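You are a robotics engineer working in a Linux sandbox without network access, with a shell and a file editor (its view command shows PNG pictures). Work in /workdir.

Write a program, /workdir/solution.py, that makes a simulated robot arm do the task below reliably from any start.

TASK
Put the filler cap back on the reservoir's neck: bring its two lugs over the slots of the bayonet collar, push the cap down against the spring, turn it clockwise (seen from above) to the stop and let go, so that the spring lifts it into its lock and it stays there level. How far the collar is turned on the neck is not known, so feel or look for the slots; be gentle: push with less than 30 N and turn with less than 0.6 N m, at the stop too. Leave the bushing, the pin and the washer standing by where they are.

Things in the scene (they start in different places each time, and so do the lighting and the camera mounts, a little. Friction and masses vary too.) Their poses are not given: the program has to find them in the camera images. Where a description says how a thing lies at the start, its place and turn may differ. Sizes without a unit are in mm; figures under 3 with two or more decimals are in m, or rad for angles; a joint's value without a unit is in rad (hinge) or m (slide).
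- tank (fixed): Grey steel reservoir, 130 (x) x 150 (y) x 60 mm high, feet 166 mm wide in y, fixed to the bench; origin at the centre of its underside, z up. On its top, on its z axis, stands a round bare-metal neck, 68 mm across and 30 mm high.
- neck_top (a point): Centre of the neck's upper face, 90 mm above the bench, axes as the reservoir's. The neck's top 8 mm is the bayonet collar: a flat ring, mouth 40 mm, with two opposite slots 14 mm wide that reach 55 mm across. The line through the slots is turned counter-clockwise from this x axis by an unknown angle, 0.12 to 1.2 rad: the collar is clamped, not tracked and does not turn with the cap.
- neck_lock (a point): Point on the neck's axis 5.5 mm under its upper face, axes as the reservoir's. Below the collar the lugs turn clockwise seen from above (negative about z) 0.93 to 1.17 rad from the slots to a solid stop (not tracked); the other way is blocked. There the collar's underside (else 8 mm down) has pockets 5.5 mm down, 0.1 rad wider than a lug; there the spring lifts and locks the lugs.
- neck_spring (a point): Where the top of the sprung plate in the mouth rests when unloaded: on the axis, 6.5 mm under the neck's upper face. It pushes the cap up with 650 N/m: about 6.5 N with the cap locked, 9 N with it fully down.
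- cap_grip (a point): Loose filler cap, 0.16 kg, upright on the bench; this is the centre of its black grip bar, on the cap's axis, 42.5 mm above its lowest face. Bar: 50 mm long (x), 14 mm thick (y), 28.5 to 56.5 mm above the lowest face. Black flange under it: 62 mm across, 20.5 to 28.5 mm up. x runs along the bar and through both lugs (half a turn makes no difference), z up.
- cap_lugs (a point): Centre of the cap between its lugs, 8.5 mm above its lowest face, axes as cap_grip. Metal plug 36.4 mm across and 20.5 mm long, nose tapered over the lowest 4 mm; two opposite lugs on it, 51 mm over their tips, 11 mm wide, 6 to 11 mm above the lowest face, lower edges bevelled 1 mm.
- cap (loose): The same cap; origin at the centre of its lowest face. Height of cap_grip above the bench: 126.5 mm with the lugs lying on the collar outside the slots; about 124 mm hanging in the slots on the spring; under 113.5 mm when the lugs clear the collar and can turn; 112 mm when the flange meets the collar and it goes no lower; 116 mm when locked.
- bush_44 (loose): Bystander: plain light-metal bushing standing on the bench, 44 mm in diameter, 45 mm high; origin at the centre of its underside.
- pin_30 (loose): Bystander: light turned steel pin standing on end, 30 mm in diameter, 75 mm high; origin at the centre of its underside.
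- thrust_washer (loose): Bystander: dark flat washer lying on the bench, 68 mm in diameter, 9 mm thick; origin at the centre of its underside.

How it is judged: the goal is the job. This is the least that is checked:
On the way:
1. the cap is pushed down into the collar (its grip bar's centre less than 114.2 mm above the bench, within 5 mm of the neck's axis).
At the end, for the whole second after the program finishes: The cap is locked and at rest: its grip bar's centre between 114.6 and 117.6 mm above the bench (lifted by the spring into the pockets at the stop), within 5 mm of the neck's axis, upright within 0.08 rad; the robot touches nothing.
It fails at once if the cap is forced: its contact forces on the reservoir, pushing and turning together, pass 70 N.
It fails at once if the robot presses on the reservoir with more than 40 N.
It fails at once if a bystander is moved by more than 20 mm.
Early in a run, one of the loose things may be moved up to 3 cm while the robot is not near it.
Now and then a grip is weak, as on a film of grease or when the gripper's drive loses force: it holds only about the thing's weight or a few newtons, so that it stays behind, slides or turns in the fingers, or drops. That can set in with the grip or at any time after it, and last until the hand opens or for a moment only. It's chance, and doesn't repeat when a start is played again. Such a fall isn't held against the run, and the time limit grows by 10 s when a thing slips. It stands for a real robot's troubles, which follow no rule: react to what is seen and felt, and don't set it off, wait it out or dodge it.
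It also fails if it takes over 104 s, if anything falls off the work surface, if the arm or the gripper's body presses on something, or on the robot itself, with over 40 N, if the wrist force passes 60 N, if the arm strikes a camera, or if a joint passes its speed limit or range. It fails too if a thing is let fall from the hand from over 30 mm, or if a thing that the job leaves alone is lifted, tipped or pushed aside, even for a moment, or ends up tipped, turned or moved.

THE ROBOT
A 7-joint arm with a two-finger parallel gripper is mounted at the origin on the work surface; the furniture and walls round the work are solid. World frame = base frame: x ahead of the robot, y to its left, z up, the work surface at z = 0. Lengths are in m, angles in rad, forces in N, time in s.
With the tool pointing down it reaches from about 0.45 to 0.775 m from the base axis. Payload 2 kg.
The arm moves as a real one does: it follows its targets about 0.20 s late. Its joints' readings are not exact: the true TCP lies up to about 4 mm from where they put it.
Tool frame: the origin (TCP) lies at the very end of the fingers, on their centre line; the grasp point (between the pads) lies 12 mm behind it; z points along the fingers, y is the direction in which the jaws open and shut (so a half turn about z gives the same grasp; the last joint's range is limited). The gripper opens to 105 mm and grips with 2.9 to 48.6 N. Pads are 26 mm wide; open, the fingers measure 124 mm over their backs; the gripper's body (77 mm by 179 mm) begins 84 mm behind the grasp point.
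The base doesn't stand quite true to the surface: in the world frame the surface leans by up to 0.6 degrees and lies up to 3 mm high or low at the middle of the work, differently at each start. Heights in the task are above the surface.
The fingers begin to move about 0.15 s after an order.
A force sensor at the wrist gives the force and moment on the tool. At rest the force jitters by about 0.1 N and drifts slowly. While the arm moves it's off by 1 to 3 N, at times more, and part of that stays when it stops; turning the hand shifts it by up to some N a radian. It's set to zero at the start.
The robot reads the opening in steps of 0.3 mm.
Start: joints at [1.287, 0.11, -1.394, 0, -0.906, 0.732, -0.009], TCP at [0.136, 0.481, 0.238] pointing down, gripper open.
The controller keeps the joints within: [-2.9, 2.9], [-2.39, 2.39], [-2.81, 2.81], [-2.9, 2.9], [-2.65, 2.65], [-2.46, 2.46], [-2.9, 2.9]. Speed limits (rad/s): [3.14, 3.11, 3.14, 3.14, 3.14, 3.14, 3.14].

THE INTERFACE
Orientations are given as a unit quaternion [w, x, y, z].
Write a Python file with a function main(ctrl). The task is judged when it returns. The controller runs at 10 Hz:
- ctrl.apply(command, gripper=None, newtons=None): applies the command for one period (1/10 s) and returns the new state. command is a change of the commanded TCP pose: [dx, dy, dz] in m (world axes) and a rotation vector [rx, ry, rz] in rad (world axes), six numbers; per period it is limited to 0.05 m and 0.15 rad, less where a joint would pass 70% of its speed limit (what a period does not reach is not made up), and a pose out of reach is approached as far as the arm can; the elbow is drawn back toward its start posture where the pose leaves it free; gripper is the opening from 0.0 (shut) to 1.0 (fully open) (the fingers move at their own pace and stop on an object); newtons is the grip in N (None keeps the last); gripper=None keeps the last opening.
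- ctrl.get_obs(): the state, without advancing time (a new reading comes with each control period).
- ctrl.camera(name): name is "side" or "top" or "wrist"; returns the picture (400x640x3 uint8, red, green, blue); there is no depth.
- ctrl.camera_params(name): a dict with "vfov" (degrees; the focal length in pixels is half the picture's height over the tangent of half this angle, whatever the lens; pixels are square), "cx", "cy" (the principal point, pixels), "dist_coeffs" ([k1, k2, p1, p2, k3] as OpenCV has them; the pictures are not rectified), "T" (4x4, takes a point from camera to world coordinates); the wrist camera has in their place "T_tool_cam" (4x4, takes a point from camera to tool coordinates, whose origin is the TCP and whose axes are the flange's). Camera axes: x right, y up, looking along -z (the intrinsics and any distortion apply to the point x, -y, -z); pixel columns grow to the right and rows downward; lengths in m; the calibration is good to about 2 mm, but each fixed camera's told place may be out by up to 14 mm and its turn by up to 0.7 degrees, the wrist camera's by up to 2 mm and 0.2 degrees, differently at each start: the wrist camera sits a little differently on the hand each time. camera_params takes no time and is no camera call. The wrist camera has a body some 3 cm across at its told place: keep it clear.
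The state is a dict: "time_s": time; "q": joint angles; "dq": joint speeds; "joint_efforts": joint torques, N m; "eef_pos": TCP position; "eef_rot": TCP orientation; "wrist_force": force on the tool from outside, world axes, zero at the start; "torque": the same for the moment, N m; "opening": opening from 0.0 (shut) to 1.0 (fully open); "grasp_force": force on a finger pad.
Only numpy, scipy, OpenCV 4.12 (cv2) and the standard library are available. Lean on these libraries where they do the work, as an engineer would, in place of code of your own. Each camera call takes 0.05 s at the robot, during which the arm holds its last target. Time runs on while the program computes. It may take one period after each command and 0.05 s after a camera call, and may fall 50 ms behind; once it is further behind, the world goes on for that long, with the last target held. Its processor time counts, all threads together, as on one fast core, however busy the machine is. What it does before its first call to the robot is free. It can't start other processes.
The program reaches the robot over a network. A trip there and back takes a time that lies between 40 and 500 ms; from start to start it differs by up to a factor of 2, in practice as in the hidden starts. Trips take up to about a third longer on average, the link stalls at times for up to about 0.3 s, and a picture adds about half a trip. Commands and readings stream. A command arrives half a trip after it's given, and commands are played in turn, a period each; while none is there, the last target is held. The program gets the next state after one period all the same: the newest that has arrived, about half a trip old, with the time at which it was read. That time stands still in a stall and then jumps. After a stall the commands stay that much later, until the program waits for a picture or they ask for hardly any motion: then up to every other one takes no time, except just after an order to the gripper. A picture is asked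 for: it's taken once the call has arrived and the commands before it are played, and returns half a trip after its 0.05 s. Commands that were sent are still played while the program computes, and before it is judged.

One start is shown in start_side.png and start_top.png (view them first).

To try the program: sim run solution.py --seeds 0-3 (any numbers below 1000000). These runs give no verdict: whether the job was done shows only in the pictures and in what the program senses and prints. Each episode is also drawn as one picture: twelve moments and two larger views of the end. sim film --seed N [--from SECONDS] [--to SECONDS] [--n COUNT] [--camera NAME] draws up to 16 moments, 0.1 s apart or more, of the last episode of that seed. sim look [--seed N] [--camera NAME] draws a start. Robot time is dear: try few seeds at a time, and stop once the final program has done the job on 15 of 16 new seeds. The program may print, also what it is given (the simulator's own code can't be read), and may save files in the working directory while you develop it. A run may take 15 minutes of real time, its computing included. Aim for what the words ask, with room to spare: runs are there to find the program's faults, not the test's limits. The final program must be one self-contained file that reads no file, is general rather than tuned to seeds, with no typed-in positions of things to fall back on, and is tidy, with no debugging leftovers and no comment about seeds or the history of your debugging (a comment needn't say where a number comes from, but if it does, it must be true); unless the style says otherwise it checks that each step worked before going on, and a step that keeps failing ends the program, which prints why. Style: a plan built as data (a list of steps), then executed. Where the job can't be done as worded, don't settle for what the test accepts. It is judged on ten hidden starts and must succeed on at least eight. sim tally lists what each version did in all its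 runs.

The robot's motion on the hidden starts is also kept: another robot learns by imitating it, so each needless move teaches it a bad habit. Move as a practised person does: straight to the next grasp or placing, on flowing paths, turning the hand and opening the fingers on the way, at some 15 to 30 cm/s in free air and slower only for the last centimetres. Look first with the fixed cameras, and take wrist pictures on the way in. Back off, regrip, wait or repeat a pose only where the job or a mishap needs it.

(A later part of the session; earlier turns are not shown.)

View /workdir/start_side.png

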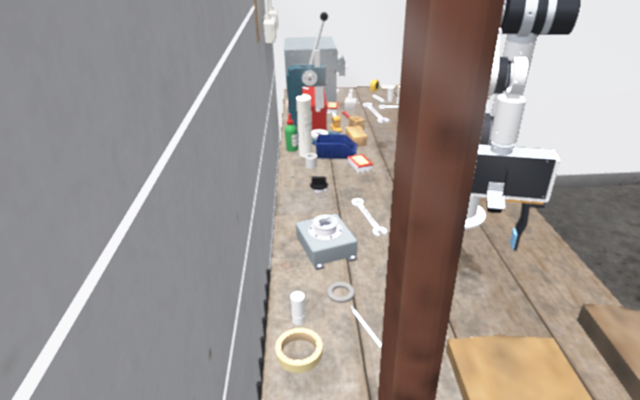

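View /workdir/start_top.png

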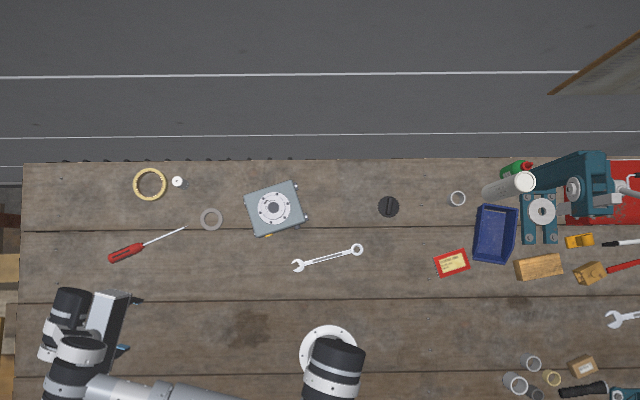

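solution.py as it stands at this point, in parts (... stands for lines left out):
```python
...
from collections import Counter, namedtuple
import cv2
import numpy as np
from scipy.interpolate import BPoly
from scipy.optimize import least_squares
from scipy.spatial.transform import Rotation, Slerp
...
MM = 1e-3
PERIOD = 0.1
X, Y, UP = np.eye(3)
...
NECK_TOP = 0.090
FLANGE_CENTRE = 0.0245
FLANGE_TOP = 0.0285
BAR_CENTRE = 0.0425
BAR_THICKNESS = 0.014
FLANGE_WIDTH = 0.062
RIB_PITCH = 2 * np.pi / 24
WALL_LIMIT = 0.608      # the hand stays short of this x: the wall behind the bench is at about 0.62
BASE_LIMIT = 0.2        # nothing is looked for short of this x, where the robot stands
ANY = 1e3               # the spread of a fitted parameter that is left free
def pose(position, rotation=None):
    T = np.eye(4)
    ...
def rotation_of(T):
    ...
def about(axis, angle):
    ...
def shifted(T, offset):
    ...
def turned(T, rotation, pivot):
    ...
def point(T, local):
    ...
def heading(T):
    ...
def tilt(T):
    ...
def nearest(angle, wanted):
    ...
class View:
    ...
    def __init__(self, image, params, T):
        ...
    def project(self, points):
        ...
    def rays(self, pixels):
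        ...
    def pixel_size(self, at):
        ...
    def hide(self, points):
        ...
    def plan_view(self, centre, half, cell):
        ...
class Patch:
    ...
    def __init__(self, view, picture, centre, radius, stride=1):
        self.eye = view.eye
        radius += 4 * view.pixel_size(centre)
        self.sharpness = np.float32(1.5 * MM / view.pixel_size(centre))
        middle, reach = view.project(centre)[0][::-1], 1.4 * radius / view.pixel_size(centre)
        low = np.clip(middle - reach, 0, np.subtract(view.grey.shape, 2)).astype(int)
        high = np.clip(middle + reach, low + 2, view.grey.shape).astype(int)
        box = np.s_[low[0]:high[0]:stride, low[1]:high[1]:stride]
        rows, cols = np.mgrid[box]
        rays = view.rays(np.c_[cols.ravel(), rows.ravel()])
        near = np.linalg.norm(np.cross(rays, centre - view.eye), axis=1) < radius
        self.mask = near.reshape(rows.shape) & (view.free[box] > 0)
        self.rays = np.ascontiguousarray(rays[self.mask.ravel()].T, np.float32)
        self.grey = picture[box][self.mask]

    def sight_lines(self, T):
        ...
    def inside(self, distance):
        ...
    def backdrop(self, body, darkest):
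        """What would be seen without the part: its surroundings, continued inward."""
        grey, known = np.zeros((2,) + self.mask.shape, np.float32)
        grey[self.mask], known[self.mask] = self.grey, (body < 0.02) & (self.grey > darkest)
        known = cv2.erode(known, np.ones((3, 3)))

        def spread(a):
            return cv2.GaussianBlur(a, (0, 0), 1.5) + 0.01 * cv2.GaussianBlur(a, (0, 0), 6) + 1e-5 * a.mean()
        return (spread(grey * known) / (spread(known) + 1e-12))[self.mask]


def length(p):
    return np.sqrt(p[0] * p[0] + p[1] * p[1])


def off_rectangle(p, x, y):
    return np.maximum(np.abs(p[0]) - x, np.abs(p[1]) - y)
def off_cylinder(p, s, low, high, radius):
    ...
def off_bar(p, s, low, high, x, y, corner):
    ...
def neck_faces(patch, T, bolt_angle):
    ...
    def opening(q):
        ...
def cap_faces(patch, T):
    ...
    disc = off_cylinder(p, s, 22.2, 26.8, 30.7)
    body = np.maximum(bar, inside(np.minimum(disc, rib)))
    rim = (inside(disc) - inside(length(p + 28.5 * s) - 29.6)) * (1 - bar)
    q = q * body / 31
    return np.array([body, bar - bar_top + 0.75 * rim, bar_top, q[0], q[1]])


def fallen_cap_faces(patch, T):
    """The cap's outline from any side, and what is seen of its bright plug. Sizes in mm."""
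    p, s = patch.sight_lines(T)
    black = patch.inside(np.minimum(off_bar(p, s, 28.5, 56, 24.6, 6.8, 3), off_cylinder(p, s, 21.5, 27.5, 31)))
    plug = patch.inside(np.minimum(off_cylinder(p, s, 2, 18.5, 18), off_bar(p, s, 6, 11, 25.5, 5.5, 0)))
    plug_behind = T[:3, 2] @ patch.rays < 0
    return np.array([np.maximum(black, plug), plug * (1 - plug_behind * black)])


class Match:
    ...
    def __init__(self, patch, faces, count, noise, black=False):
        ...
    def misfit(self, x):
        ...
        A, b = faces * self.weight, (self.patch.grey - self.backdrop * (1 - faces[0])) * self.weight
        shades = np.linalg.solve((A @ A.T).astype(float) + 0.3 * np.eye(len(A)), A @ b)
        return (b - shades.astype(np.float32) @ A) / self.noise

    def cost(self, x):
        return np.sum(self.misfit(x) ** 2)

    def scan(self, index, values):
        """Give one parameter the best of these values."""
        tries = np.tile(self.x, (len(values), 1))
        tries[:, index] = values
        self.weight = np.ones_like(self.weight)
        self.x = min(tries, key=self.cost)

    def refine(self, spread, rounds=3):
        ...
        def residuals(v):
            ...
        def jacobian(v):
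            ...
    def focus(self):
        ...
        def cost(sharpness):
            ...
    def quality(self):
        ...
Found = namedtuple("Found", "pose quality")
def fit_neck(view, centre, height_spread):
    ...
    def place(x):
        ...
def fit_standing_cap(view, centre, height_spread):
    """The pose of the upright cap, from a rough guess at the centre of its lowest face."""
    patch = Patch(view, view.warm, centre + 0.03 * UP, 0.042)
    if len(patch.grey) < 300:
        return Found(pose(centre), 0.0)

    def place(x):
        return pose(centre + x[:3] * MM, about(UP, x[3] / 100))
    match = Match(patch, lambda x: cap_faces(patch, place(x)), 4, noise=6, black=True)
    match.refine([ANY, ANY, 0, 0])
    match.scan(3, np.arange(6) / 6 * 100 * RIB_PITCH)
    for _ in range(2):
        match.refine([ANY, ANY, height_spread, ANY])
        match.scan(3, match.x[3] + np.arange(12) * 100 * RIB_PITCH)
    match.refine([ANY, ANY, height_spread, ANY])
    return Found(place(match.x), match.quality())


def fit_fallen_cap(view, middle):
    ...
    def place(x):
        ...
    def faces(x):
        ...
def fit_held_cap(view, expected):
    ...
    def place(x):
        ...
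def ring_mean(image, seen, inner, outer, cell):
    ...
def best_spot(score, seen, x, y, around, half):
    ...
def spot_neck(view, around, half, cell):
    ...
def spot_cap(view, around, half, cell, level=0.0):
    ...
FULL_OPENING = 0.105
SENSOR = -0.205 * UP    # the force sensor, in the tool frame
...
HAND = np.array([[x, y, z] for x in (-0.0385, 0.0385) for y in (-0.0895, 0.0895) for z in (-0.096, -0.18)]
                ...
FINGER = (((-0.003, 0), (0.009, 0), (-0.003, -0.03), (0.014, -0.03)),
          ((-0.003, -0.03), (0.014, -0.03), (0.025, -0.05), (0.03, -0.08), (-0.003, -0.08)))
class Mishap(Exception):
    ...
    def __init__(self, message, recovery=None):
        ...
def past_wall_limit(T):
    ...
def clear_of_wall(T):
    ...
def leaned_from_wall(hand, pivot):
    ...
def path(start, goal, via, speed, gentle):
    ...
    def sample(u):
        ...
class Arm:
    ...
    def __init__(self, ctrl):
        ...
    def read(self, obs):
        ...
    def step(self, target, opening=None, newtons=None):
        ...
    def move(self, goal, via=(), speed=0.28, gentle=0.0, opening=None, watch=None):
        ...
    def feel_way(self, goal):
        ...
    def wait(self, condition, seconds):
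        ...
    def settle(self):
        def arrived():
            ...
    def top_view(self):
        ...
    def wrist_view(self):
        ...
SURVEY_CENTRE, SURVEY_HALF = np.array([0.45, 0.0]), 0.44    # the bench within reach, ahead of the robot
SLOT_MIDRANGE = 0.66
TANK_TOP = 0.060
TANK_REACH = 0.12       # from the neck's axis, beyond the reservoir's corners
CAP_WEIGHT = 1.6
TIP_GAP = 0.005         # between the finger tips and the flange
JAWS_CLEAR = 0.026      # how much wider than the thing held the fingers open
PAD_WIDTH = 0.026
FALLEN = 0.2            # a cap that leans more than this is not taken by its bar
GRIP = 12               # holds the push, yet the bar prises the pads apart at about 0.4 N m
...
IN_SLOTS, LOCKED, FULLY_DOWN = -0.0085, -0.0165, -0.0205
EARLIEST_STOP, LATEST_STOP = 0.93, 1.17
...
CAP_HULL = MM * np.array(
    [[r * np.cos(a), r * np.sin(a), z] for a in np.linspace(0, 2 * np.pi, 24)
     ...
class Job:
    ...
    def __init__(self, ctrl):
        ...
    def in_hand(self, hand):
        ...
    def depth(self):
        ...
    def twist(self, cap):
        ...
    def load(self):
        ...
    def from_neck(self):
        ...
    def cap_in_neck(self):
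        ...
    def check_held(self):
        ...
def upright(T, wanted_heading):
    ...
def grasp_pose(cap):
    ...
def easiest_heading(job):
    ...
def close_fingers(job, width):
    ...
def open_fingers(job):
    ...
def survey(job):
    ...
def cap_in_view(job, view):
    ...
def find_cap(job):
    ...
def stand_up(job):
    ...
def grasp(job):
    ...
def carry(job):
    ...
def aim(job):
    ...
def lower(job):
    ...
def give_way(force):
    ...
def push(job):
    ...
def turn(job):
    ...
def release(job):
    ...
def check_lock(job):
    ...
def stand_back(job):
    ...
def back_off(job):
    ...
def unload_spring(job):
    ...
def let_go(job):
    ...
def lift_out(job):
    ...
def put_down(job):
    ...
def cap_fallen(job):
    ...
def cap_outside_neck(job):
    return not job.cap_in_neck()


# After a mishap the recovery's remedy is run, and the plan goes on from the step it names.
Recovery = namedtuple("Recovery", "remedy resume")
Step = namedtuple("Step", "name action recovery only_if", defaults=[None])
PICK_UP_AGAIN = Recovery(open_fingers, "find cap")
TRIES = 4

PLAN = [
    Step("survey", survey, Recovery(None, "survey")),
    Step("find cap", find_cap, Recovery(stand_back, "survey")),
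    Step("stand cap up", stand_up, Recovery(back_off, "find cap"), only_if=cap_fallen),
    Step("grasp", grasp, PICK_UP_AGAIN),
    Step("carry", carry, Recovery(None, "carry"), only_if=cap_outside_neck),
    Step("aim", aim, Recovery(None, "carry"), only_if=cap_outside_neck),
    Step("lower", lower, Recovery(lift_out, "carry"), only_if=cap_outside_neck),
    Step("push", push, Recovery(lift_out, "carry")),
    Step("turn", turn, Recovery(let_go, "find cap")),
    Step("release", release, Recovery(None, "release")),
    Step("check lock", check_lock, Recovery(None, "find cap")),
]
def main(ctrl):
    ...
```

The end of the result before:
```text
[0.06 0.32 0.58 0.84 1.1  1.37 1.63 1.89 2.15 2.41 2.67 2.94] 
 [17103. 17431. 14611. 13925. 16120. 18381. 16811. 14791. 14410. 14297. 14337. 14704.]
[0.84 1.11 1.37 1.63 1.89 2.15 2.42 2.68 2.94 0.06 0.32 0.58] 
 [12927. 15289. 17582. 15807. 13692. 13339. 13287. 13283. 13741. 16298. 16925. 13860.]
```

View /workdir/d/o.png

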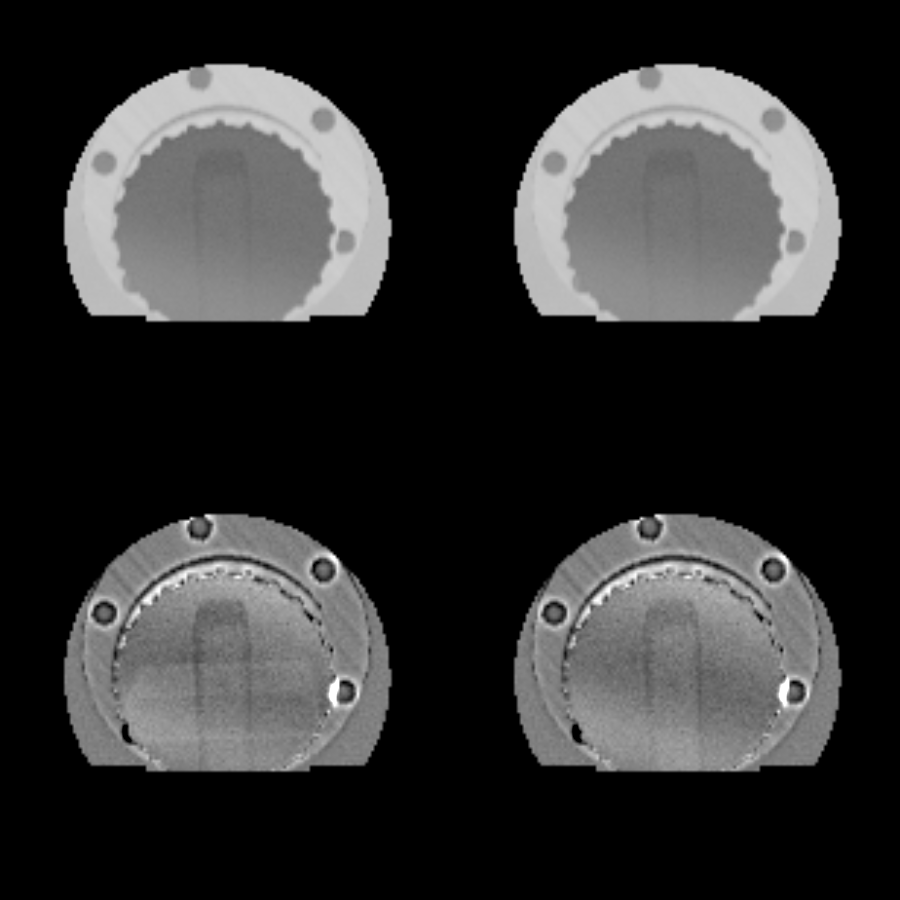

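```bash
cd /workdir && cat > hd0.py <<'E'
import pickle,sys,glob,os
exec(open('solution.py').read())
np.set_printoptions(precision=2,suppress=True,linewidth=200)
class C:
    def __init__(s,P): s.P=P
    def get_obs(s): return s.P[3]
    def camera(s,n): return s.P[1]
    def camera_params(s,n): return s.P[2]
Arm.settle=lambda s:None
def cases():
  seen=set()
  for f in sorted(glob.glob('d/r_*.pkl')):
    d=pickle.load(open(f,'rb'))
    for P in d['P']:
        if P[0]=='top':
            key=round(float(np.array(P[2]['T']).sum()),5)
            if P[4] or key in seen: continue
            seen.add(key); v=View(P[1],P[2],P[2]['T']); yield f,'top',v,spot_cap(v,SURVEY_CENTRE,SURVEY_HALF,.003),0
        elif P[0]=='wrist':
            ev=[e for e in d['EV'] if e[1]<P[4]<=e[2] and e[0] in('find cap','check lock')]
            if not ev: continue
            J=ev[0][3]; v=Arm(C(P)).wrist_view()
            if ev[0][0]=='check lock':
                n=J['neck']; yield f,'lock',v,spot_cap(v,n[:3,3],.02,.001,n[2,3]+LOCKED),5
            elif J['cap'][2,2]>.99: yield f,'find',v,spot_cap(v,J['cap'][:3,3],.03,.0015,J['cap'][2,3]),5
E
cat > hd.py <<'E'
exec(open('hd0.py').read())
def detail(patch,rows,keep,sig):
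    m=np.zeros(patch.mask.shape,'f4'); m[patch.mask]=keep
    den=cv2.GaussianBlur(m,(0,0),sig)+1e-6; out=[]
    for r in rows:
        a=np.zeros_like(m); a[patch.mask]=r
        out.append(((a-cv2.GaussianBlur(a*m,(0,0),sig)/den)*m)[m>0])
    return np.array(out)
def scores(v,T,sigmm,R):
    patch=Patch(v,v.warm,point(T,.03*UP),.042); p,s=patch.sight_lines(T); keep=length(p+28.5*s)<R
    sig=max(sigmm*MM/v.pixel_size(T[:3,3]+.03*UP),1)
    b=detail(patch,[patch.grey],keep,sig)[0]; sc=[]
    for k in range(12):
        F=cap_faces(patch,T@pose([0,0,0],about(UP,k*RIB_PITCH)))
        A=detail(patch,F[1:3],keep,sig)
        s_=np.linalg.lstsq(A.T,b,rcond=None)[0]; sc.append(1-np.sum((b-s_@A)**2)/np.sum(b*b))
    return np.array(sc)
for f,kind,v,spot,hs in cases():
    c=fit_standing_cap(v,spot,hs); o=''
    for sg,R in((2,28),(4,28),(8,28)):
        sc=scores(v,c.pose,sg,R); o+=' | k%2d %.2f nb %.2f far %.2f'%(sc.argmax(),sc[0],max(sc[1],sc[11]),sc[2:11].max())
    print(f[4:-4],kind,'q%.2f'%c.quality,o)
E
python hd.py
```

```text
219063741 top q0.97  | k 0 0.70 nb 0.04 far 0.02 | k 0 0.77 nb 0.08 far 0.02 | k 0 0.84 nb 0.20 far 0.02
Traceback (most recent call last):
  File "/workdir/hd.py", line 18, in <module>
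    for f,kind,v,spot,hs in cases():
                            ~~~~~^^
  File "<string>", line 20, in cases
KeyError: 'EV'
```

```bash
cd /workdir && sed -i "s/in d\['EV'\] if/in d.get('EV',[]) if/" hd0.py && python hd.py
```

```text
219063741 top q0.97  | k 0 0.70 nb 0.04 far 0.02 | k 0 0.77 nb 0.08 far 0.02 | k 0 0.84 nb 0.20 far 0.02
219724141 top q0.98  | k 0 0.70 nb 0.05 far 0.01 | k 0 0.73 nb 0.07 far 0.01 | k 0 0.74 nb 0.11 far 0.01
219724141 find q0.96  | k 0 0.68 nb 0.00 far 0.00 | k 0 0.73 nb 0.02 far 0.00 | k 0 0.71 nb 0.06 far 0.01
219724141 lock q0.94  | k 0 0.70 nb 0.00 far 0.00 | k 0 0.77 nb 0.02 far 0.00 | k 0 0.77 nb 0.06 far 0.01
219741591 find q0.99  | k 0 0.24 nb 0.01 far 0.00 | k 0 0.48 nb 0.04 far 0.00 | k 0 0.62 nb 0.11 far 0.01
219741591 find q0.99  | k 0 0.20 nb 0.00 far 0.00 | k 0 0.35 nb 0.01 far 0.00 | k 0 0.41 nb 0.03 far 0.00
219741591 lock q0.96  | k 0 0.17 nb 0.00 far 0.00 | k 0 0.32 nb 0.02 far 0.00 | k 0 0.39 nb 0.04 far 0.00
219850424 top q0.96  | k 0 0.82 nb 0.01 far 0.01 | k 0 0.85 nb 0.03 far 0.01 | k 0 0.86 nb 0.09 far 0.02
219850424 find q0.98  | k 0 0.54 nb 0.01 far 0.00 | k 0 0.75 nb 0.04 far 0.00 | k 0 0.81 nb 0.09 far 0.01
219880972 top q0.92  | k 0 0.76 nb 0.02 far 0.01 | k 0 0.79 nb 0.04 far 0.01 | k 0 0.81 nb 0.11 far 0.01
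219880972 find q0.96  | k 0 0.86 nb 0.01 far 0.00 | k 0 0.90 nb 0.02 far 0.00 | k 0 0.89 nb 0.05 far 0.01
219880972 find q0.96  | k 0 0.81 nb 0.00 far 0.00 | k 0 0.87 nb 0.03 far 0.00 | k 0 0.88 nb 0.06 far 0.00
219880972 find q0.96  | k 0 0.80 nb 0.01 far 0.00 | k 0 0.87 nb 0.03 far 0.00 | k 0 0.87 nb 0.06 far 0.00
219880972 find q0.96  | k 0 0.81 nb 0.01 far 0.00 | k 0 0.87 nb 0.03 far 0.00 | k 0 0.88 nb 0.06 far 0.00
219885364 top q0.92  | k 0 0.78 nb 0.02 far 0.01 | k 0 0.80 nb 0.04 far 0.01 | k 0 0.79 nb 0.09 far 0.01
219885364 find q0.94  | k 0 0.70 nb 0.01 far 0.00 | k 0 0.80 nb 0.04 far 0.00 | k 0 0.82 nb 0.08 far 0.00
219885364 find q0.96  | k 0 0.76 nb 0.01 far 0.00 | k 0 0.83 nb 0.03 far 0.00 | k 0 0.83 nb 0.06 far 0.00
219885364 find q0.96  | k 0 0.77 nb 0.01 far 0.00 | k 0 0.83 nb 0.04 far 0.00 | k 0 0.84 nb 0.07 far 0.00
219885364 find q0.96  | k 0 0.73 nb 0.01 far 0.00 | k 0 0.81 nb 0.03 far 0.00 | k 0 0.82 nb 0.07 far 0.00
219892834 top q0.94  | k 0 0.73 nb 0.01 far 0.01 | k 0 0.77 nb 0.02 far 0.01 | k 0 0.79 nb 0.08 far 0.02
219892834 find q0.97  | k 0 0.71 nb 0.01 far 0.00 | k 0 0.81 nb 0.02 far 0.00 | k 0 0.83 nb 0.04 far 0.01
219892834 lock q0.96  | k 0 0.64 nb 0.01 far 0.00 | k 0 0.78 nb 0.03 far 0.00 | k 0 0.82 nb 0.07 far 0.00
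219894491 top q0.96  | k 0 0.75 nb 0.03 far 0.00 | k 0 0.79 nb 0.06 far 0.01 | k 0 0.80 nb 0.10 far 0.01
219894491 find q0.98  | k 0 0.63 nb 0.00 far 0.00 | k 0 0.76 nb 0.00 far 0.01 | k 0 0.78 nb 0.01 far 0.01
219894491 find q0.97  | k 0 0.44 nb 0.01 far 0.00 | k 0 0.62 nb 0.03 far 0.00 | k 0 0.68 nb 0.06 far 0.00
219894491 lock q0.96  | k 0 0.51 nb 0.00 far 0.00 | k 0 0.69 nb 0.02 far 0.00 | k 0 0.75 nb 0.05 far 0.00
219930240 top q0.94  | k 0 0.78 nb 0.01 far 0.01 | k 0 0.80 nb 0.02 far 0.01 | k 0 0.80 nb 0.07 far 0.02
219930240 find q0.97  | k 0 0.71 nb 0.01 far 0.00 | k 0 0.83 nb 0.03 far 0.00 | k 0 0.86 nb 0.07 far 0.01
219930240 find q0.97  | k 0 0.71 nb 0.01 far 0.00 | k 0 0.82 nb 0.03 far 0.00 | k 0 0.85 nb 0.07 far 0.00
219930240 find q0.97  | k 0 0.66 nb 0.01 far 0.00 | k 0 0.79 nb 0.03 far 0.00 | k 0 0.83 nb 0.06 far 0.00
219930240 find q0.96  | k 0 0.71 nb 0.01 far 0.00 | k 0 0.82 nb 0.03 far 0.00 | k 0 0.85 nb 0.07 far 0.00
220161520 find q0.96  | k 0 0.86 nb 0.00 far 0.00 | k 0 0.89 nb 0.02 far 0.00 | k 0 0.89 nb 0.04 far 0.01
220161520 find q0.69  | k 0 0.12 nb 0.00 far 0.01 | k 0 0.18 nb 0.04 far 0.01 | k 0 0.22 nb 0.12 far 0.06
220161520 find q0.72  | k 2 0.00 nb 0.01 far 0.01 | k 2 0.00 nb 0.01 far 0.01 | k11 0.01 nb 0.02 far 0.02
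220166458 find q0.98  | k 0 0.57 nb 0.00 far 0.00 | k 0 0.76 nb 0.03 far 0.00 | k 0 0.82 nb 0.08 far 0.01
220166458 find q0.98  | k 0 0.60 nb 0.01 far 0.00 | k 0 0.76 nb 0.02 far 0.00 | k 0 0.81 nb 0.05 far 0.00
220166458 lock q0.97  | k 0 0.60 nb 0.01 far 0.00 | k 0 0.75 nb 0.03 far 0.00 | k 0 0.81 nb 0.07 far 0.00
220170608 find q0.97  | k 0 0.73 nb 0.01 far 0.00 | k 0 0.84 nb 0.02 far 0.00 | k 0 0.87 nb 0.05 far 0.01
220170608 find q0.97  | k 0 0.78 nb 0.01 far 0.00 | k 0 0.87 nb 0.04 far 0.00 | k 0 0.89 nb 0.08 far 0.00
220170608 lock q0.94  | k 0 0.63 nb 0.01 far 0.00 | k 0 0.76 nb 0.04 far 0.00 | k 0 0.80 nb 0.08 far 0.00
220173193 find q0.95  | k 0 0.74 nb 0.01 far 0.00 | k 0 0.82 nb 0.04 far 0.00 | k 0 0.82 nb 0.07 far 0.00
220173193 find q0.96  | k 0 0.87 nb 0.01 far 0.00 | k 0 0.93 nb 0.02 far 0.01 | k 0 0.94 nb 0.07 far 0.02
220173193 lock q0.96  | k 0 0.64 nb 0.01 far 0.00 | k 0 0.76 nb 0.04 far 0.00 | k 0 0.79 nb 0.08 far 0.00
220714432 top q0.97  | k 0 0.68 nb 0.03 far 0.01 | k 0 0.74 nb 0.05 far 0.02 | k 0 0.81 nb 0.15 far 0.03
220714432 find q0.98  | k 0 0.75 nb 0.01 far 0.00 | k 0 0.85 nb 0.03 far 0.00 | k 0 0.87 nb 0.09 far 0.02
220714432 find q0.98  | k 0 0.65 nb 0.01 far 0.00 | k 0 0.74 nb 0.03 far 0.00 | k 0 0.75 nb 0.06 far 0.00
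220729961 top q0.94  | k 0 0.73 nb 0.04 far 0.01 | k 0 0.78 nb 0.06 far 0.01 | k 0 0.82 nb 0.15 far 0.01
220729961 find q0.97  | k 0 0.83 nb 0.01 far 0.00 | k 0 0.87 nb 0.02 far 0.00 | k 0 0.88 nb 0.04 far 0.01
220729961 find q0.96  | k 0 0.79 nb 0.01 far 0.00 | k 0 0.87 nb 0.02 far 0.00 | k 0 0.88 nb 0.06 far 0.00
220729961 lock q0.93  | k 0 0.80 nb 0.01 far 0.00 | k 0 0.87 nb 0.03 far 0.00 | k 0 0.88 nb 0.07 far 0.00
220769019 find q0.96  | k 0 0.86 nb 0.01 far 0.00 | k 0 0.89 nb 0.02 far 0.00 | k 0 0.89 nb 0.04 far 0.01
220769019 find q0.35  | k 0 0.02 nb 0.01 far 0.01 | k 0 0.03 nb 0.02 far 0.02 | k 0 0.08 nb 0.07 far 0.06
220769019 find q0.94  | k 0 0.83 nb 0.01 far 0.00 | k 0 0.86 nb 0.03 far 0.00 | k 0 0.86 nb 0.07 far 0.00
220769019 lock q0.90  | k 0 0.75 nb 0.00 far 0.00 | k 0 0.83 nb 0.03 far 0.00 | k 0 0.85 nb 0.07 far 0.00
220798163 top q0.92  | k 0 0.81 nb 0.04 far 0.02 | k 0 0.85 nb 0.06 far 0.02 | k 0 0.88 nb 0.16 far 0.03
220798163 find q0.96  | k 0 0.70 nb 0.00 far 0.01 | k 0 0.84 nb 0.04 far 0.02 | k 0 0.89 nb 0.13 far 0.04
220798163 find q0.61  | k 2 0.00 nb 0.02 far 0.02 | k 1 0.02 nb 0.05 far 0.05 | k 1 0.11 nb 0.15 far 0.11
220798163 find q0.53  | k 0 0.03 nb 0.03 far 0.01 | k 0 0.04 nb 0.04 far 0.04 | k 1 0.12 nb 0.14 far 0.12
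220798163 find q0.53  | k 0 0.03 nb 0.03 far 0.01 | k 0 0.04 nb 0.04 far 0.04 | k 1 0.13 nb 0.14 far 0.11
220798163 find q0.53  | k 0 0.03 nb 0.03 far 0.01 | k 0 0.04 nb 0.04 far 0.04 | k 1 0.12 nb 0.14 far 0.12
221028725 find q0.96  | k 0 0.86 nb 0.01 far 0.00 | k 0 0.89 nb 0.02 far 0.00 | k 0 0.89 nb 0.04 far 0.01
221028725 find q0.97  | k 0 0.83 nb 0.00 far 0.00 | k 0 0.90 nb 0.03 far 0.01 | k 0 0.90 nb 0.09 far 0.01
221028725 find q0.95  | k 0 0.83 nb 0.01 far 0.00 | k 0 0.88 nb 0.03 far 0.00 | k 0 0.88 nb 0.06 far 0.00
221028725 lock q0.90  | k 0 0.75 nb 0.01 far 0.00 | k 0 0.83 nb 0.03 far 0.00 | k 0 0.85 nb 0.08 far 0.00
221066486 top q0.93  | k 0 0.46 nb 0.02 far 0.01 | k 0 0.53 nb 0.04 far 0.01 | k 0 0.60 nb 0.07 far 0.01
221066486 find q0.99  | k 0 0.43 nb 0.00 far 0.00 | k 0 0.62 nb 0.02 far 0.01 | k 0 0.66 nb 0.08 far 0.01
221066486 lock q0.95  | k 0 0.18 nb 0.00 far 0.00 | k 0 0.31 nb 0.01 far 0.00 | k 0 0.37 nb 0.03 far 0.00
221094737 find q0.96  | k 0 0.72 nb 0.00 far 0.01 | k 0 0.85 nb 0.03 far 0.02 | k 0 0.89 nb 0.12 far 0.04
221094737 lock q0.95  | k 0 0.43 nb 0.01 far 0.00 | k 0 0.62 nb 0.02 far 0.00 | k 0 0.67 nb 0.05 far 0.01
221188414 top q0.96  | k 0 0.88 nb 0.05 far 0.01 | k 0 0.90 nb 0.08 far 0.01 | k 0 0.91 nb 0.19 far 0.02
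221188414 find q0.96  | k 0 0.78 nb 0.01 far 0.00 | k 0 0.85 nb 0.03 far 0.00 | k 0 0.86 nb 0.06 far 0.00
221188414 lock q0.94  | k 0 0.54 nb 0.01 far 0.00 | k 0 0.68 nb 0.03 far 0.00 | k 0 0.73 nb 0.06 far 0.00
221190287 find q0.98  | k 0 0.74 nb 0.01 far 0.00 | k 0 0.84 nb 0.03 far 0.00 | k 0 0.87 nb 0.09 far 0.02
221190287 lock q0.96  | k 0 0.49 nb 0.00 far 0.00 | k 0 0.64 nb 0.03 far 0.00 | k 0 0.68 nb 0.07 far 0.00
221191572 top q0.94  | k 0 0.81 nb 0.01 far 0.01 | k 0 0.82 nb 0.02 far 0.01 | k 0 0.80 nb 0.06 far 0.02
221191572 find q0.97  | k 0 0.70 nb 0.01 far 0.00 | k 0 0.83 nb 0.05 far 0.00 | k 0 0.84 nb 0.14 far 0.01
221191572 lock q0.95  | k 0 0.66 nb 0.01 far 0.00 | k 0 0.75 nb 0.04 far 0.00 | k 0 0.78 nb 0.09 far 0.00
221195443 top q0.95  | k 0 0.78 nb 0.04 far 0.01 | k 0 0.82 nb 0.07 far 0.01 | k 0 0.85 nb 0.15 far 0.01
221195443 find q0.95  | k 0 0.67 nb 0.00 far 0.00 | k 0 0.70 nb 0.00 far 0.00 | k 0 0.66 nb 0.01 far 0.01
221195443 lock q0.93  | k 0 0.65 nb 0.00 far 0.00 | k 0 0.70 nb 0.00 far 0.00 | k 0 0.67 nb 0.01 far 0.00
221225321 top q0.92  | k 0 0.82 nb 0.05 far 0.00 | k 0 0.85 nb 0.08 far 0.01 | k 0 0.87 nb 0.17 far 0.01
221225321 find q0.94  | k 0 0.84 nb 0.00 far 0.00 | k 0 0.88 nb 0.02 far 0.00 | k 0 0.89 nb 0.07 far 0.01
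221225321 lock q0.95  | k 0 0.59 nb 0.01 far 0.00 | k 0 0.71 nb 0.04 far 0.00 | k 0 0.73 nb 0.08 far 0.00
221230101 top q0.97  | k 0 0.85 nb 0.04 far 0.02 | k 0 0.87 nb 0.07 far 0.02 | k 0 0.88 nb 0.14 far 0.01
221230101 find q0.98  | k 0 0.48 nb 0.01 far 0.00 | k 0 0.65 nb 0.02 far 0.00 | k 0 0.69 nb 0.05 far 0.00
221230101 lock q0.96  | k 0 0.38 nb 0.00 far 0.00 | k 0 0.58 nb 0.02 far 0.00 | k 0 0.65 nb 0.05 far 0.01
221231923 top q0.97  | k 0 0.72 nb 0.03 far 0.01 | k 0 0.77 nb 0.05 far 0.01 | k 0 0.79 nb 0.11 far 0.01
221231923 find q0.98  | k 0 0.64 nb 0.00 far 0.00 | k 0 0.74 nb 0.00 far 0.01 | k 0 0.76 nb 0.01 far 0.01
221231923 lock q0.96  | k 0 0.48 nb 0.01 far 0.00 | k 0 0.62 nb 0.02 far 0.00 | k 0 0.67 nb 0.05 far 0.00
221235706 top q0.96  | k 0 0.69 nb 0.02 far 0.01 | k 0 0.72 nb 0.03 far 0.01 | k 0 0.72 nb 0.09 far 0.01
221235706 find q0.98  | k 0 0.65 nb 0.01 far 0.00 | k 0 0.76 nb 0.02 far 0.00 | k 0 0.78 nb 0.05 far 0.00
221235706 lock q0.93  | k 0 0.63 nb 0.01 far 0.00 | k 0 0.75 nb 0.04 far 0.00 | k 0 0.79 nb 0.08 far 0.00
221560632 find q0.96  | k 0 0.70 nb 0.01 far 0.01 | k 0 0.84 nb 0.03 far 0.02 | k 0 0.89 nb 0.12 far 0.04
221560632 find q0.95  | k 0 0.66 nb 0.01 far 0.01 | k 0 0.81 nb 0.03 far 0.02 | k 0 0.85 nb 0.09 far 0.04
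221560632 lock q0.94  | k 0 0.66 nb 0.00 far 0.00 | k 0 0.74 nb 0.00 far 0.00 | k 0 0.76 nb 0.03 far 0.01
221592384 find q0.99  | k 0 0.47 nb 0.00 far 0.00 | k 0 0.64 nb 0.03 far 0.00 | k 0 0.69 nb 0.08 far 0.01
221592384 lock q0.95  | k 0 0.20 nb 0.00 far 0.00 | k 0 0.35 nb 0.01 far 0.00 | k 0 0.42 nb 0.03 far 0.00
221778306 top q0.97  | k 0 0.35 nb 0.01 far 0.01 | k 0 0.42 nb 0.02 far 0.02 | k 0 0.47 nb 0.04 far 0.02
221778306 find q0.98  | k 0 0.18 nb 0.00 far 0.00 | k 0 0.30 nb 0.01 far 0.00 | k 0 0.34 nb 0.02 far 0.01
221778306 lock q0.94  | k 6 0.00 nb 0.00 far 0.09 | k 6 0.01 nb 0.01 far 0.18 | k 6 0.05 nb 0.07 far 0.14
```

```bash
cd /workdir && cp solution.py prev.py && python - <<'E'
a=open('part_a.py').read()
def rep(s,o,n):
    assert s.count(o)==1,(o,s.count(o)); return s.replace(o,n)
a=rep(a,'''        self.eye = view.eye
        radius += 4 * view.pixel_size(centre)
        self.sharpness = np.float32(1.5 * MM / view.pixel_size(centre))
        middle, reach = view.project(centre)[0][::-1], 1.4 * radius / view.pixel_size(centre)
''','''        self.eye, self.pixel_size = view.eye, view.pixel_size(centre)
        radius += 4 * self.pixel_size
        self.sharpness = np.float32(1.5 * MM / self.pixel_size)
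        middle, reach = view.project(centre)[0][::-1], 1.4 * radius / self.pixel_size
''')
a=rep(a,'''        return (spread(grey * known) / (spread(known) + 1e-12))[self.mask]
''','''        return (spread(grey * known) / (spread(known) + 1e-12))[self.mask]

    def detail(self, shades, region):
        """The shades within a region, less their local mean: edges stay and smooth glare goes."""
        layers = np.zeros(self.mask.shape + (2,), np.float32)
        layers[self.mask] = np.c_[shades * region, region]
        total, weight = cv2.GaussianBlur(layers, (0, 0), 4 * MM / self.pixel_size)[self.mask][region].T
        return shades[region] - total / weight
''')
a=rep(a,'''    def scan(self, index, values):
''','''    def scan(self, index, values, cost=None):
''')
a=rep(a,'self.x = min(tries, key=self.cost)','self.x = min(tries, key=cost or self.cost)')
a=rep(a,'''def fallen_cap_faces(''','''def bar_misfit(patch, T):
    """How much of the detail on the flange's top a bar in this pose leaves unexplained."""
    p, s = patch.sight_lines(T)
    on_flange = length(p + 28.5 * s) < 28
    seen = patch.detail(patch.grey, on_flange)
    bar = np.transpose([patch.detail(face, on_flange) for face in cap_faces(patch, T)[1:3]])
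    return np.sum((seen - bar @ np.linalg.lstsq(bar, seen, rcond=None)[0]) ** 2)


def fallen_cap_faces(''')
a=rep(a,'''    match.scan(3, np.arange(6) / 6 * 100 * RIB_PITCH)
''','''    # The ribs on the rim give the heading, give or take whole pitches; the bar tells how many.
    match.scan(3, np.arange(6) / 6 * 100 * RIB_PITCH)
''')
a=rep(a,'match.scan(3, match.x[3] + np.arange(12) * 100 * RIB_PITCH)','match.scan(3, match.x[3] + np.arange(12) * 100 * RIB_PITCH, lambda x: bar_misfit(patch, place(x)))')
open('part_a.py','w').write(a)
E
sh mk; cat > hd2.py <<'E'
import time
exec(open('hd0.py').read())
import prev
t1=t0=0;n=0
for f,kind,v,spot,hs in cases():
    t=time.process_time(); c=fit_standing_cap(v,spot,hs); t1+=time.process_time()-t
    t=time.process_time(); o=prev.fit_standing_cap(v,spot,hs); t0+=time.process_time()-t; n+=1
    dh=nearest(heading(c.pose)-heading(o.pose),0); dp=(c.pose-o.pose)[:3,3]*1e3
    if abs(dh)>.01 or abs(dp).max()>.3: print(f,kind,'q %.2f %.2f'%(o.quality,c.quality),'dh %.3f'%dh,dp,'h %.3f'%(heading(c.pose)%np.pi))
print(n,t0/n,t1/n)
# degenerate: spots at picture edge / hidden
for dx in np.random.default_rng(0).uniform(-.2,.2,(60,2)):
    fit_standing_cap(v,spot+np.r_[dx,0],5)
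print('ok')
E
python hd2.py; awk 'length>120' solution.py
```

```text
d/r_220161520.pkl find q 0.72 0.72 dh 0.259 [0.15 0.11 0.46] h 0.463
d/r_220798163.pkl find q 0.61 0.61 dh 0.234 [-0.62 -0.15 -0.18] h 2.571
d/r_221778306.pkl lock q 0.94 0.93 dh 1.571 [ 0.01 -0.01  0.03] h 2.415
100 0.12263955093 0.18577701049999992
ok
```

```bash
cd /workdir && sim run solution.py --seeds 200-207 2>&1 | cut -c1-200
```

```text
seed 200: ran (21.61 s, 1.07 s of it while the program computed)
  peaks (forces smoothed over 0.04 s; joint_speed as a share of its limit): {'wrist_N': 15.78, 'joint_speed': 0.29}
  printed:
    cap 16.5 mm down in the neck, turned 1.10 rad; stop felt at 1.09 rad
    cap locked after 20.1 s
seed 201: ran (21.11 s, 0.96 s of it while the program computed)
  peaks (forces smoothed over 0.04 s; joint_speed as a share of its limit): {'wrist_N': 15.02, 'joint_speed': 0.27}
  printed:
    cap 16.9 mm down in the neck, turned 0.96 rad; stop felt at 0.97 rad
    cap locked after 19.6 s
seed 202: ran (18.4 s, 0.9 s of it while the program computed)
  peaks (forces smoothed over 0.04 s; joint_speed as a share of its limit): {'wrist_N': 15.51, 'joint_speed': 0.28}
  printed:
    cap 16.7 mm down in the neck, turned 0.98 rad; stop felt at 0.99 rad
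    cap locked after 16.9 s
seed 203: ran (19.97 s, 0.88 s of it while the program computed)
  peaks (forces smoothed over 0.04 s; joint_speed as a share of its limit): {'wrist_N': 16.35, 'joint_speed': 0.27}
  printed:
    cap 16.3 mm down in the neck, turned 0.98 rad; stop felt at 0.97 rad
    cap locked after 18.5 s
seed 204: ran (21.78 s, 0.92 s of it while the program computed)
  peaks (forces smoothed over 0.04 s; joint_speed as a share of its limit): {'wrist_N': 15.12, 'joint_speed': 0.3}
  printed:
    cap 16.4 mm down in the neck, turned 1.01 rad; stop felt at 1.02 rad
    cap locked after 20.3 s
seed 205: ran (19.97 s, 0.91 s of it while the program computed)
  peaks (forces smoothed over 0.04 s; joint_speed as a share of its limit): {'wrist_N': 15.96, 'joint_speed': 0.35}
  printed:
    cap 17.1 mm down in the neck, turned 0.93 rad; stop felt at 0.92 rad
    cap locked after 18.5 s
seed 206: ran (20.32 s, 0.98 s of it while the program computed)
  peaks (forces smoothed over 0.04 s; joint_speed as a share of its limit): {'wrist_N': 18.77, 'joint_speed': 0.21}
  printed:
    cap 16.2 mm down in the neck, turned 0.98 rad; stop felt at 1.00 rad
    cap locked after 18.8 s
seed 207: ran (19.6 s, 0.94 s of it while the program computed)
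  peaks (forces smoothed over 0.04 s; joint_speed as a share of its limit): {'wrist_N': 15.44, 'joint_speed': 0.26}
  printed:
    cap 16.9 mm down in the neck, turned 0.94 rad; stop felt at 0.93 rad
    cap locked after 18.1 s
seed 200 drawn, picture: /workdir/pics/film_58_200.png
seed 201 drawn, picture: /workdir/pics/film_58_201.png
seed 202 drawn, picture: /workdir/pics/film_58_202.png
seed 203 drawn, picture: /workdir/pics/film_58_203.png
seed 204 drawn, picture: /workdir/pics/film_58_204.png
seed 205 drawn, picture: /workdir/pics/film_58_205.png
seed 206 drawn, picture: /workdir/pics/film_58_206.png
seed 207 drawn, picture: /workdir/pics/film_58_207.png
8 run
```

```bash
cd /workdir && sim run solution.py --seeds 208-215 2>&1 | cut -c1-200; sim tally | tail -5
```

```text
seed 208: ran (22.42 s, 1.23 s of it while the program computed)
  peaks (forces smoothed over 0.04 s; joint_speed as a share of its limit): {'wrist_N': 16.74, 'joint_speed': 0.26}
  printed:
    cap 16.3 mm down in the neck, turned 1.14 rad; stop felt at 1.12 rad
    cap locked after 20.9 s
seed 209: ran (21.43 s, 1.31 s of it while the program computed)
  peaks (forces smoothed over 0.04 s; joint_speed as a share of its limit): {'wrist_N': 17.61, 'joint_speed': 0.21}
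  printed:
    cap 16.3 mm down in the neck, turned 1.07 rad; stop felt at 1.05 rad
    cap locked after 19.9 s
seed 210: ran (30.69 s, 2.44 s of it while the program computed)
  peaks (forces smoothed over 0.04 s; joint_speed as a share of its limit): {'wrist_N': 17.84, 'joint_speed': 0.32}
  printed:
    8.0 s, carry: the cap slipped out of the fingers
    12.5 s, carry: the cap slipped out of the fingers
    cap 17.1 mm down in the neck, turned 1.04 rad; stop felt at 1.05 rad
    cap locked after 29.2 s
seed 211: ran (26.17 s, 1.5 s of it while the program computed)
  peaks (forces smoothed over 0.04 s; joint_speed as a share of its limit): {'wrist_N': 18.51, 'joint_speed': 0.23}
  printed:
    8.3 s, carry: the cap slipped out of the fingers
    cap 16.1 mm down in the neck, turned 1.04 rad; stop felt at 1.06 rad
    cap locked after 24.6 s
seed 212: ran (21.47 s, 0.82 s of it while the program computed)
  peaks (forces smoothed over 0.04 s; joint_speed as a share of its limit): {'wrist_N': 15.26, 'joint_speed': 0.29}
  printed:
    cap 16.2 mm down in the neck, turned 1.01 rad; stop felt at 1.02 rad
    cap locked after 20.0 s
seed 213: ran (20.69 s, 0.78 s of it while the program computed)
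  peaks (forces smoothed over 0.04 s; joint_speed as a share of its limit): {'wrist_N': 16.0, 'joint_speed': 0.2}
  printed:
    cap 16.4 mm down in the neck, turned 1.18 rad; stop felt at 1.20 rad
    cap locked after 19.2 s
seed 214: ran (20.57 s, 1.08 s of it while the program computed)
  peaks (forces smoothed over 0.04 s; joint_speed as a share of its limit): {'wrist_N': 16.81, 'joint_speed': 0.24}
  printed:
    cap 16.3 mm down in the neck, turned 1.02 rad; stop felt at 1.04 rad
    cap locked after 19.1 s
seed 215: ran (24.84 s, 0.96 s of it while the program computed)
  peaks (forces smoothed over 0.04 s; joint_speed as a share of its limit): {'wrist_N': 15.11, 'joint_speed': 0.21}
  printed:
    7.2 s, carry: the cap slipped out of the fingers
    cap 15.9 mm down in the neck, turned 1.11 rad; stop felt at 1.13 rad
    cap locked after 23.4 s
seed 208 drawn, picture: /workdir/pics/film_66_208.png
seed 209 drawn, picture: /workdir/pics/film_66_209.png
seed 210 drawn, picture: /workdir/pics/film_66_210.png
seed 211 drawn, picture: /workdir/pics/film_66_211.png
seed 212 drawn, picture: /workdir/pics/film_66_212.png
seed 213 drawn, picture: /workdir/pics/film_66_213.png
seed 214 drawn, picture: /workdir/pics/film_66_214.png
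seed 215 drawn, picture: /workdir/pics/film_66_215.png
8 run
version 9, dev.py: 8 runs, on seeds 10,12-18; peak wrist force 18 N, highest fall 0 mm, largest shift of a thing to be left alone 0 mm
version 10, devdrop.py: 2 runs, on seeds 9,11; peak wrist force 19 N, highest fall 46 mm, largest shift of a thing to be left alone 0 mm
version 11, solution.py: 8 runs, on seeds 100-107; peak wrist force 19 N, highest fall 0 mm, largest shift of a thing to be left alone 0 mm
version 12, dev1.py: 1 runs, on seeds 106; peak wrist force 14 N, highest fall 0 mm, largest shift of a thing to be left alone 0 mm
version 13, solution.py as it stands: 16 runs, on seeds 200-215; peak wrist force 19 N, highest fall 0 mm, largest shift of a thing to be left alone 0 mm
```

View /workdir/pics/film_66_210.png

```bash
cd /workdir && sim film --seed 210 --from 6.5 --to 14 --n 16 --camera wrist; grep -nE "seed|debug|open\(|pickle|print" solution.py
```

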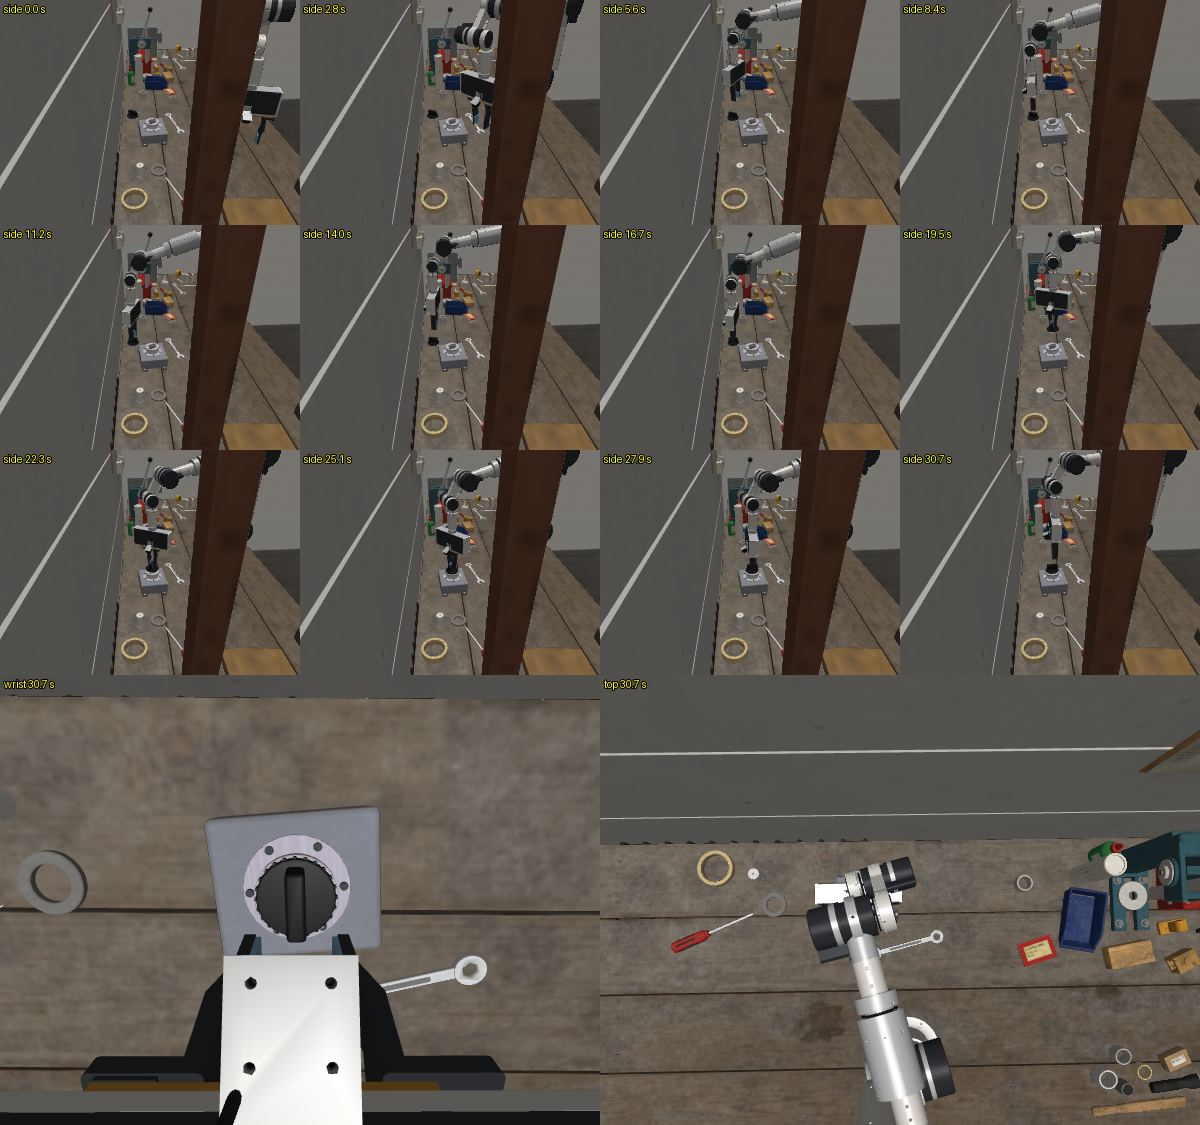

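```text
picture: /workdir/pics/part_2_210.png
900:    print(f"cap {-height / MM:.1f} mm down in the neck, turned {twist:.2f} rad; stop felt at {job.stop:.2f} rad")
1016:            print(f"{job.arm.time:.1f} s, {step.name}: {mishap}")
1019:                print(f"giving up: '{step.name}' failed {TRIES} times")
1022:    print(f"cap locked after {job.arm.time:.1f} s")
```

View /workdir/pics/part_2_210.png

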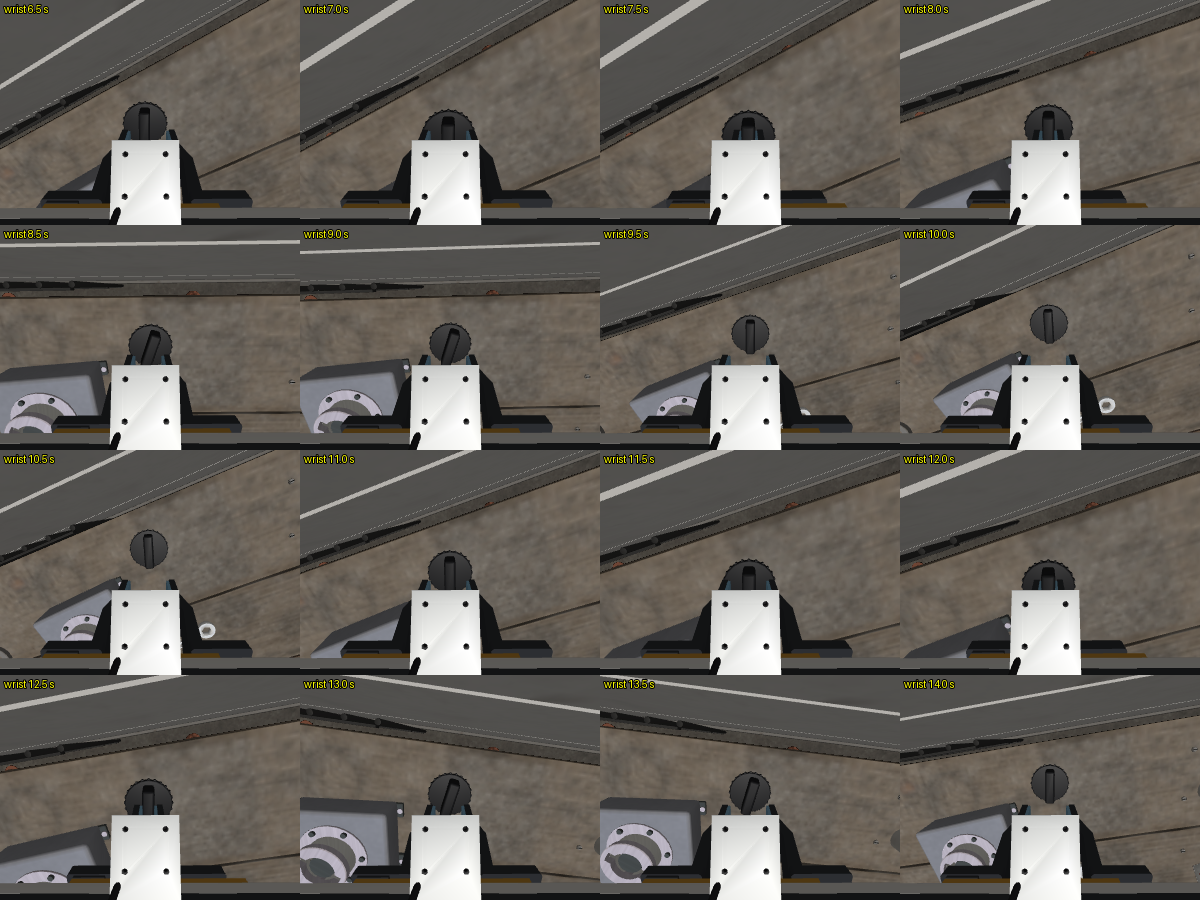

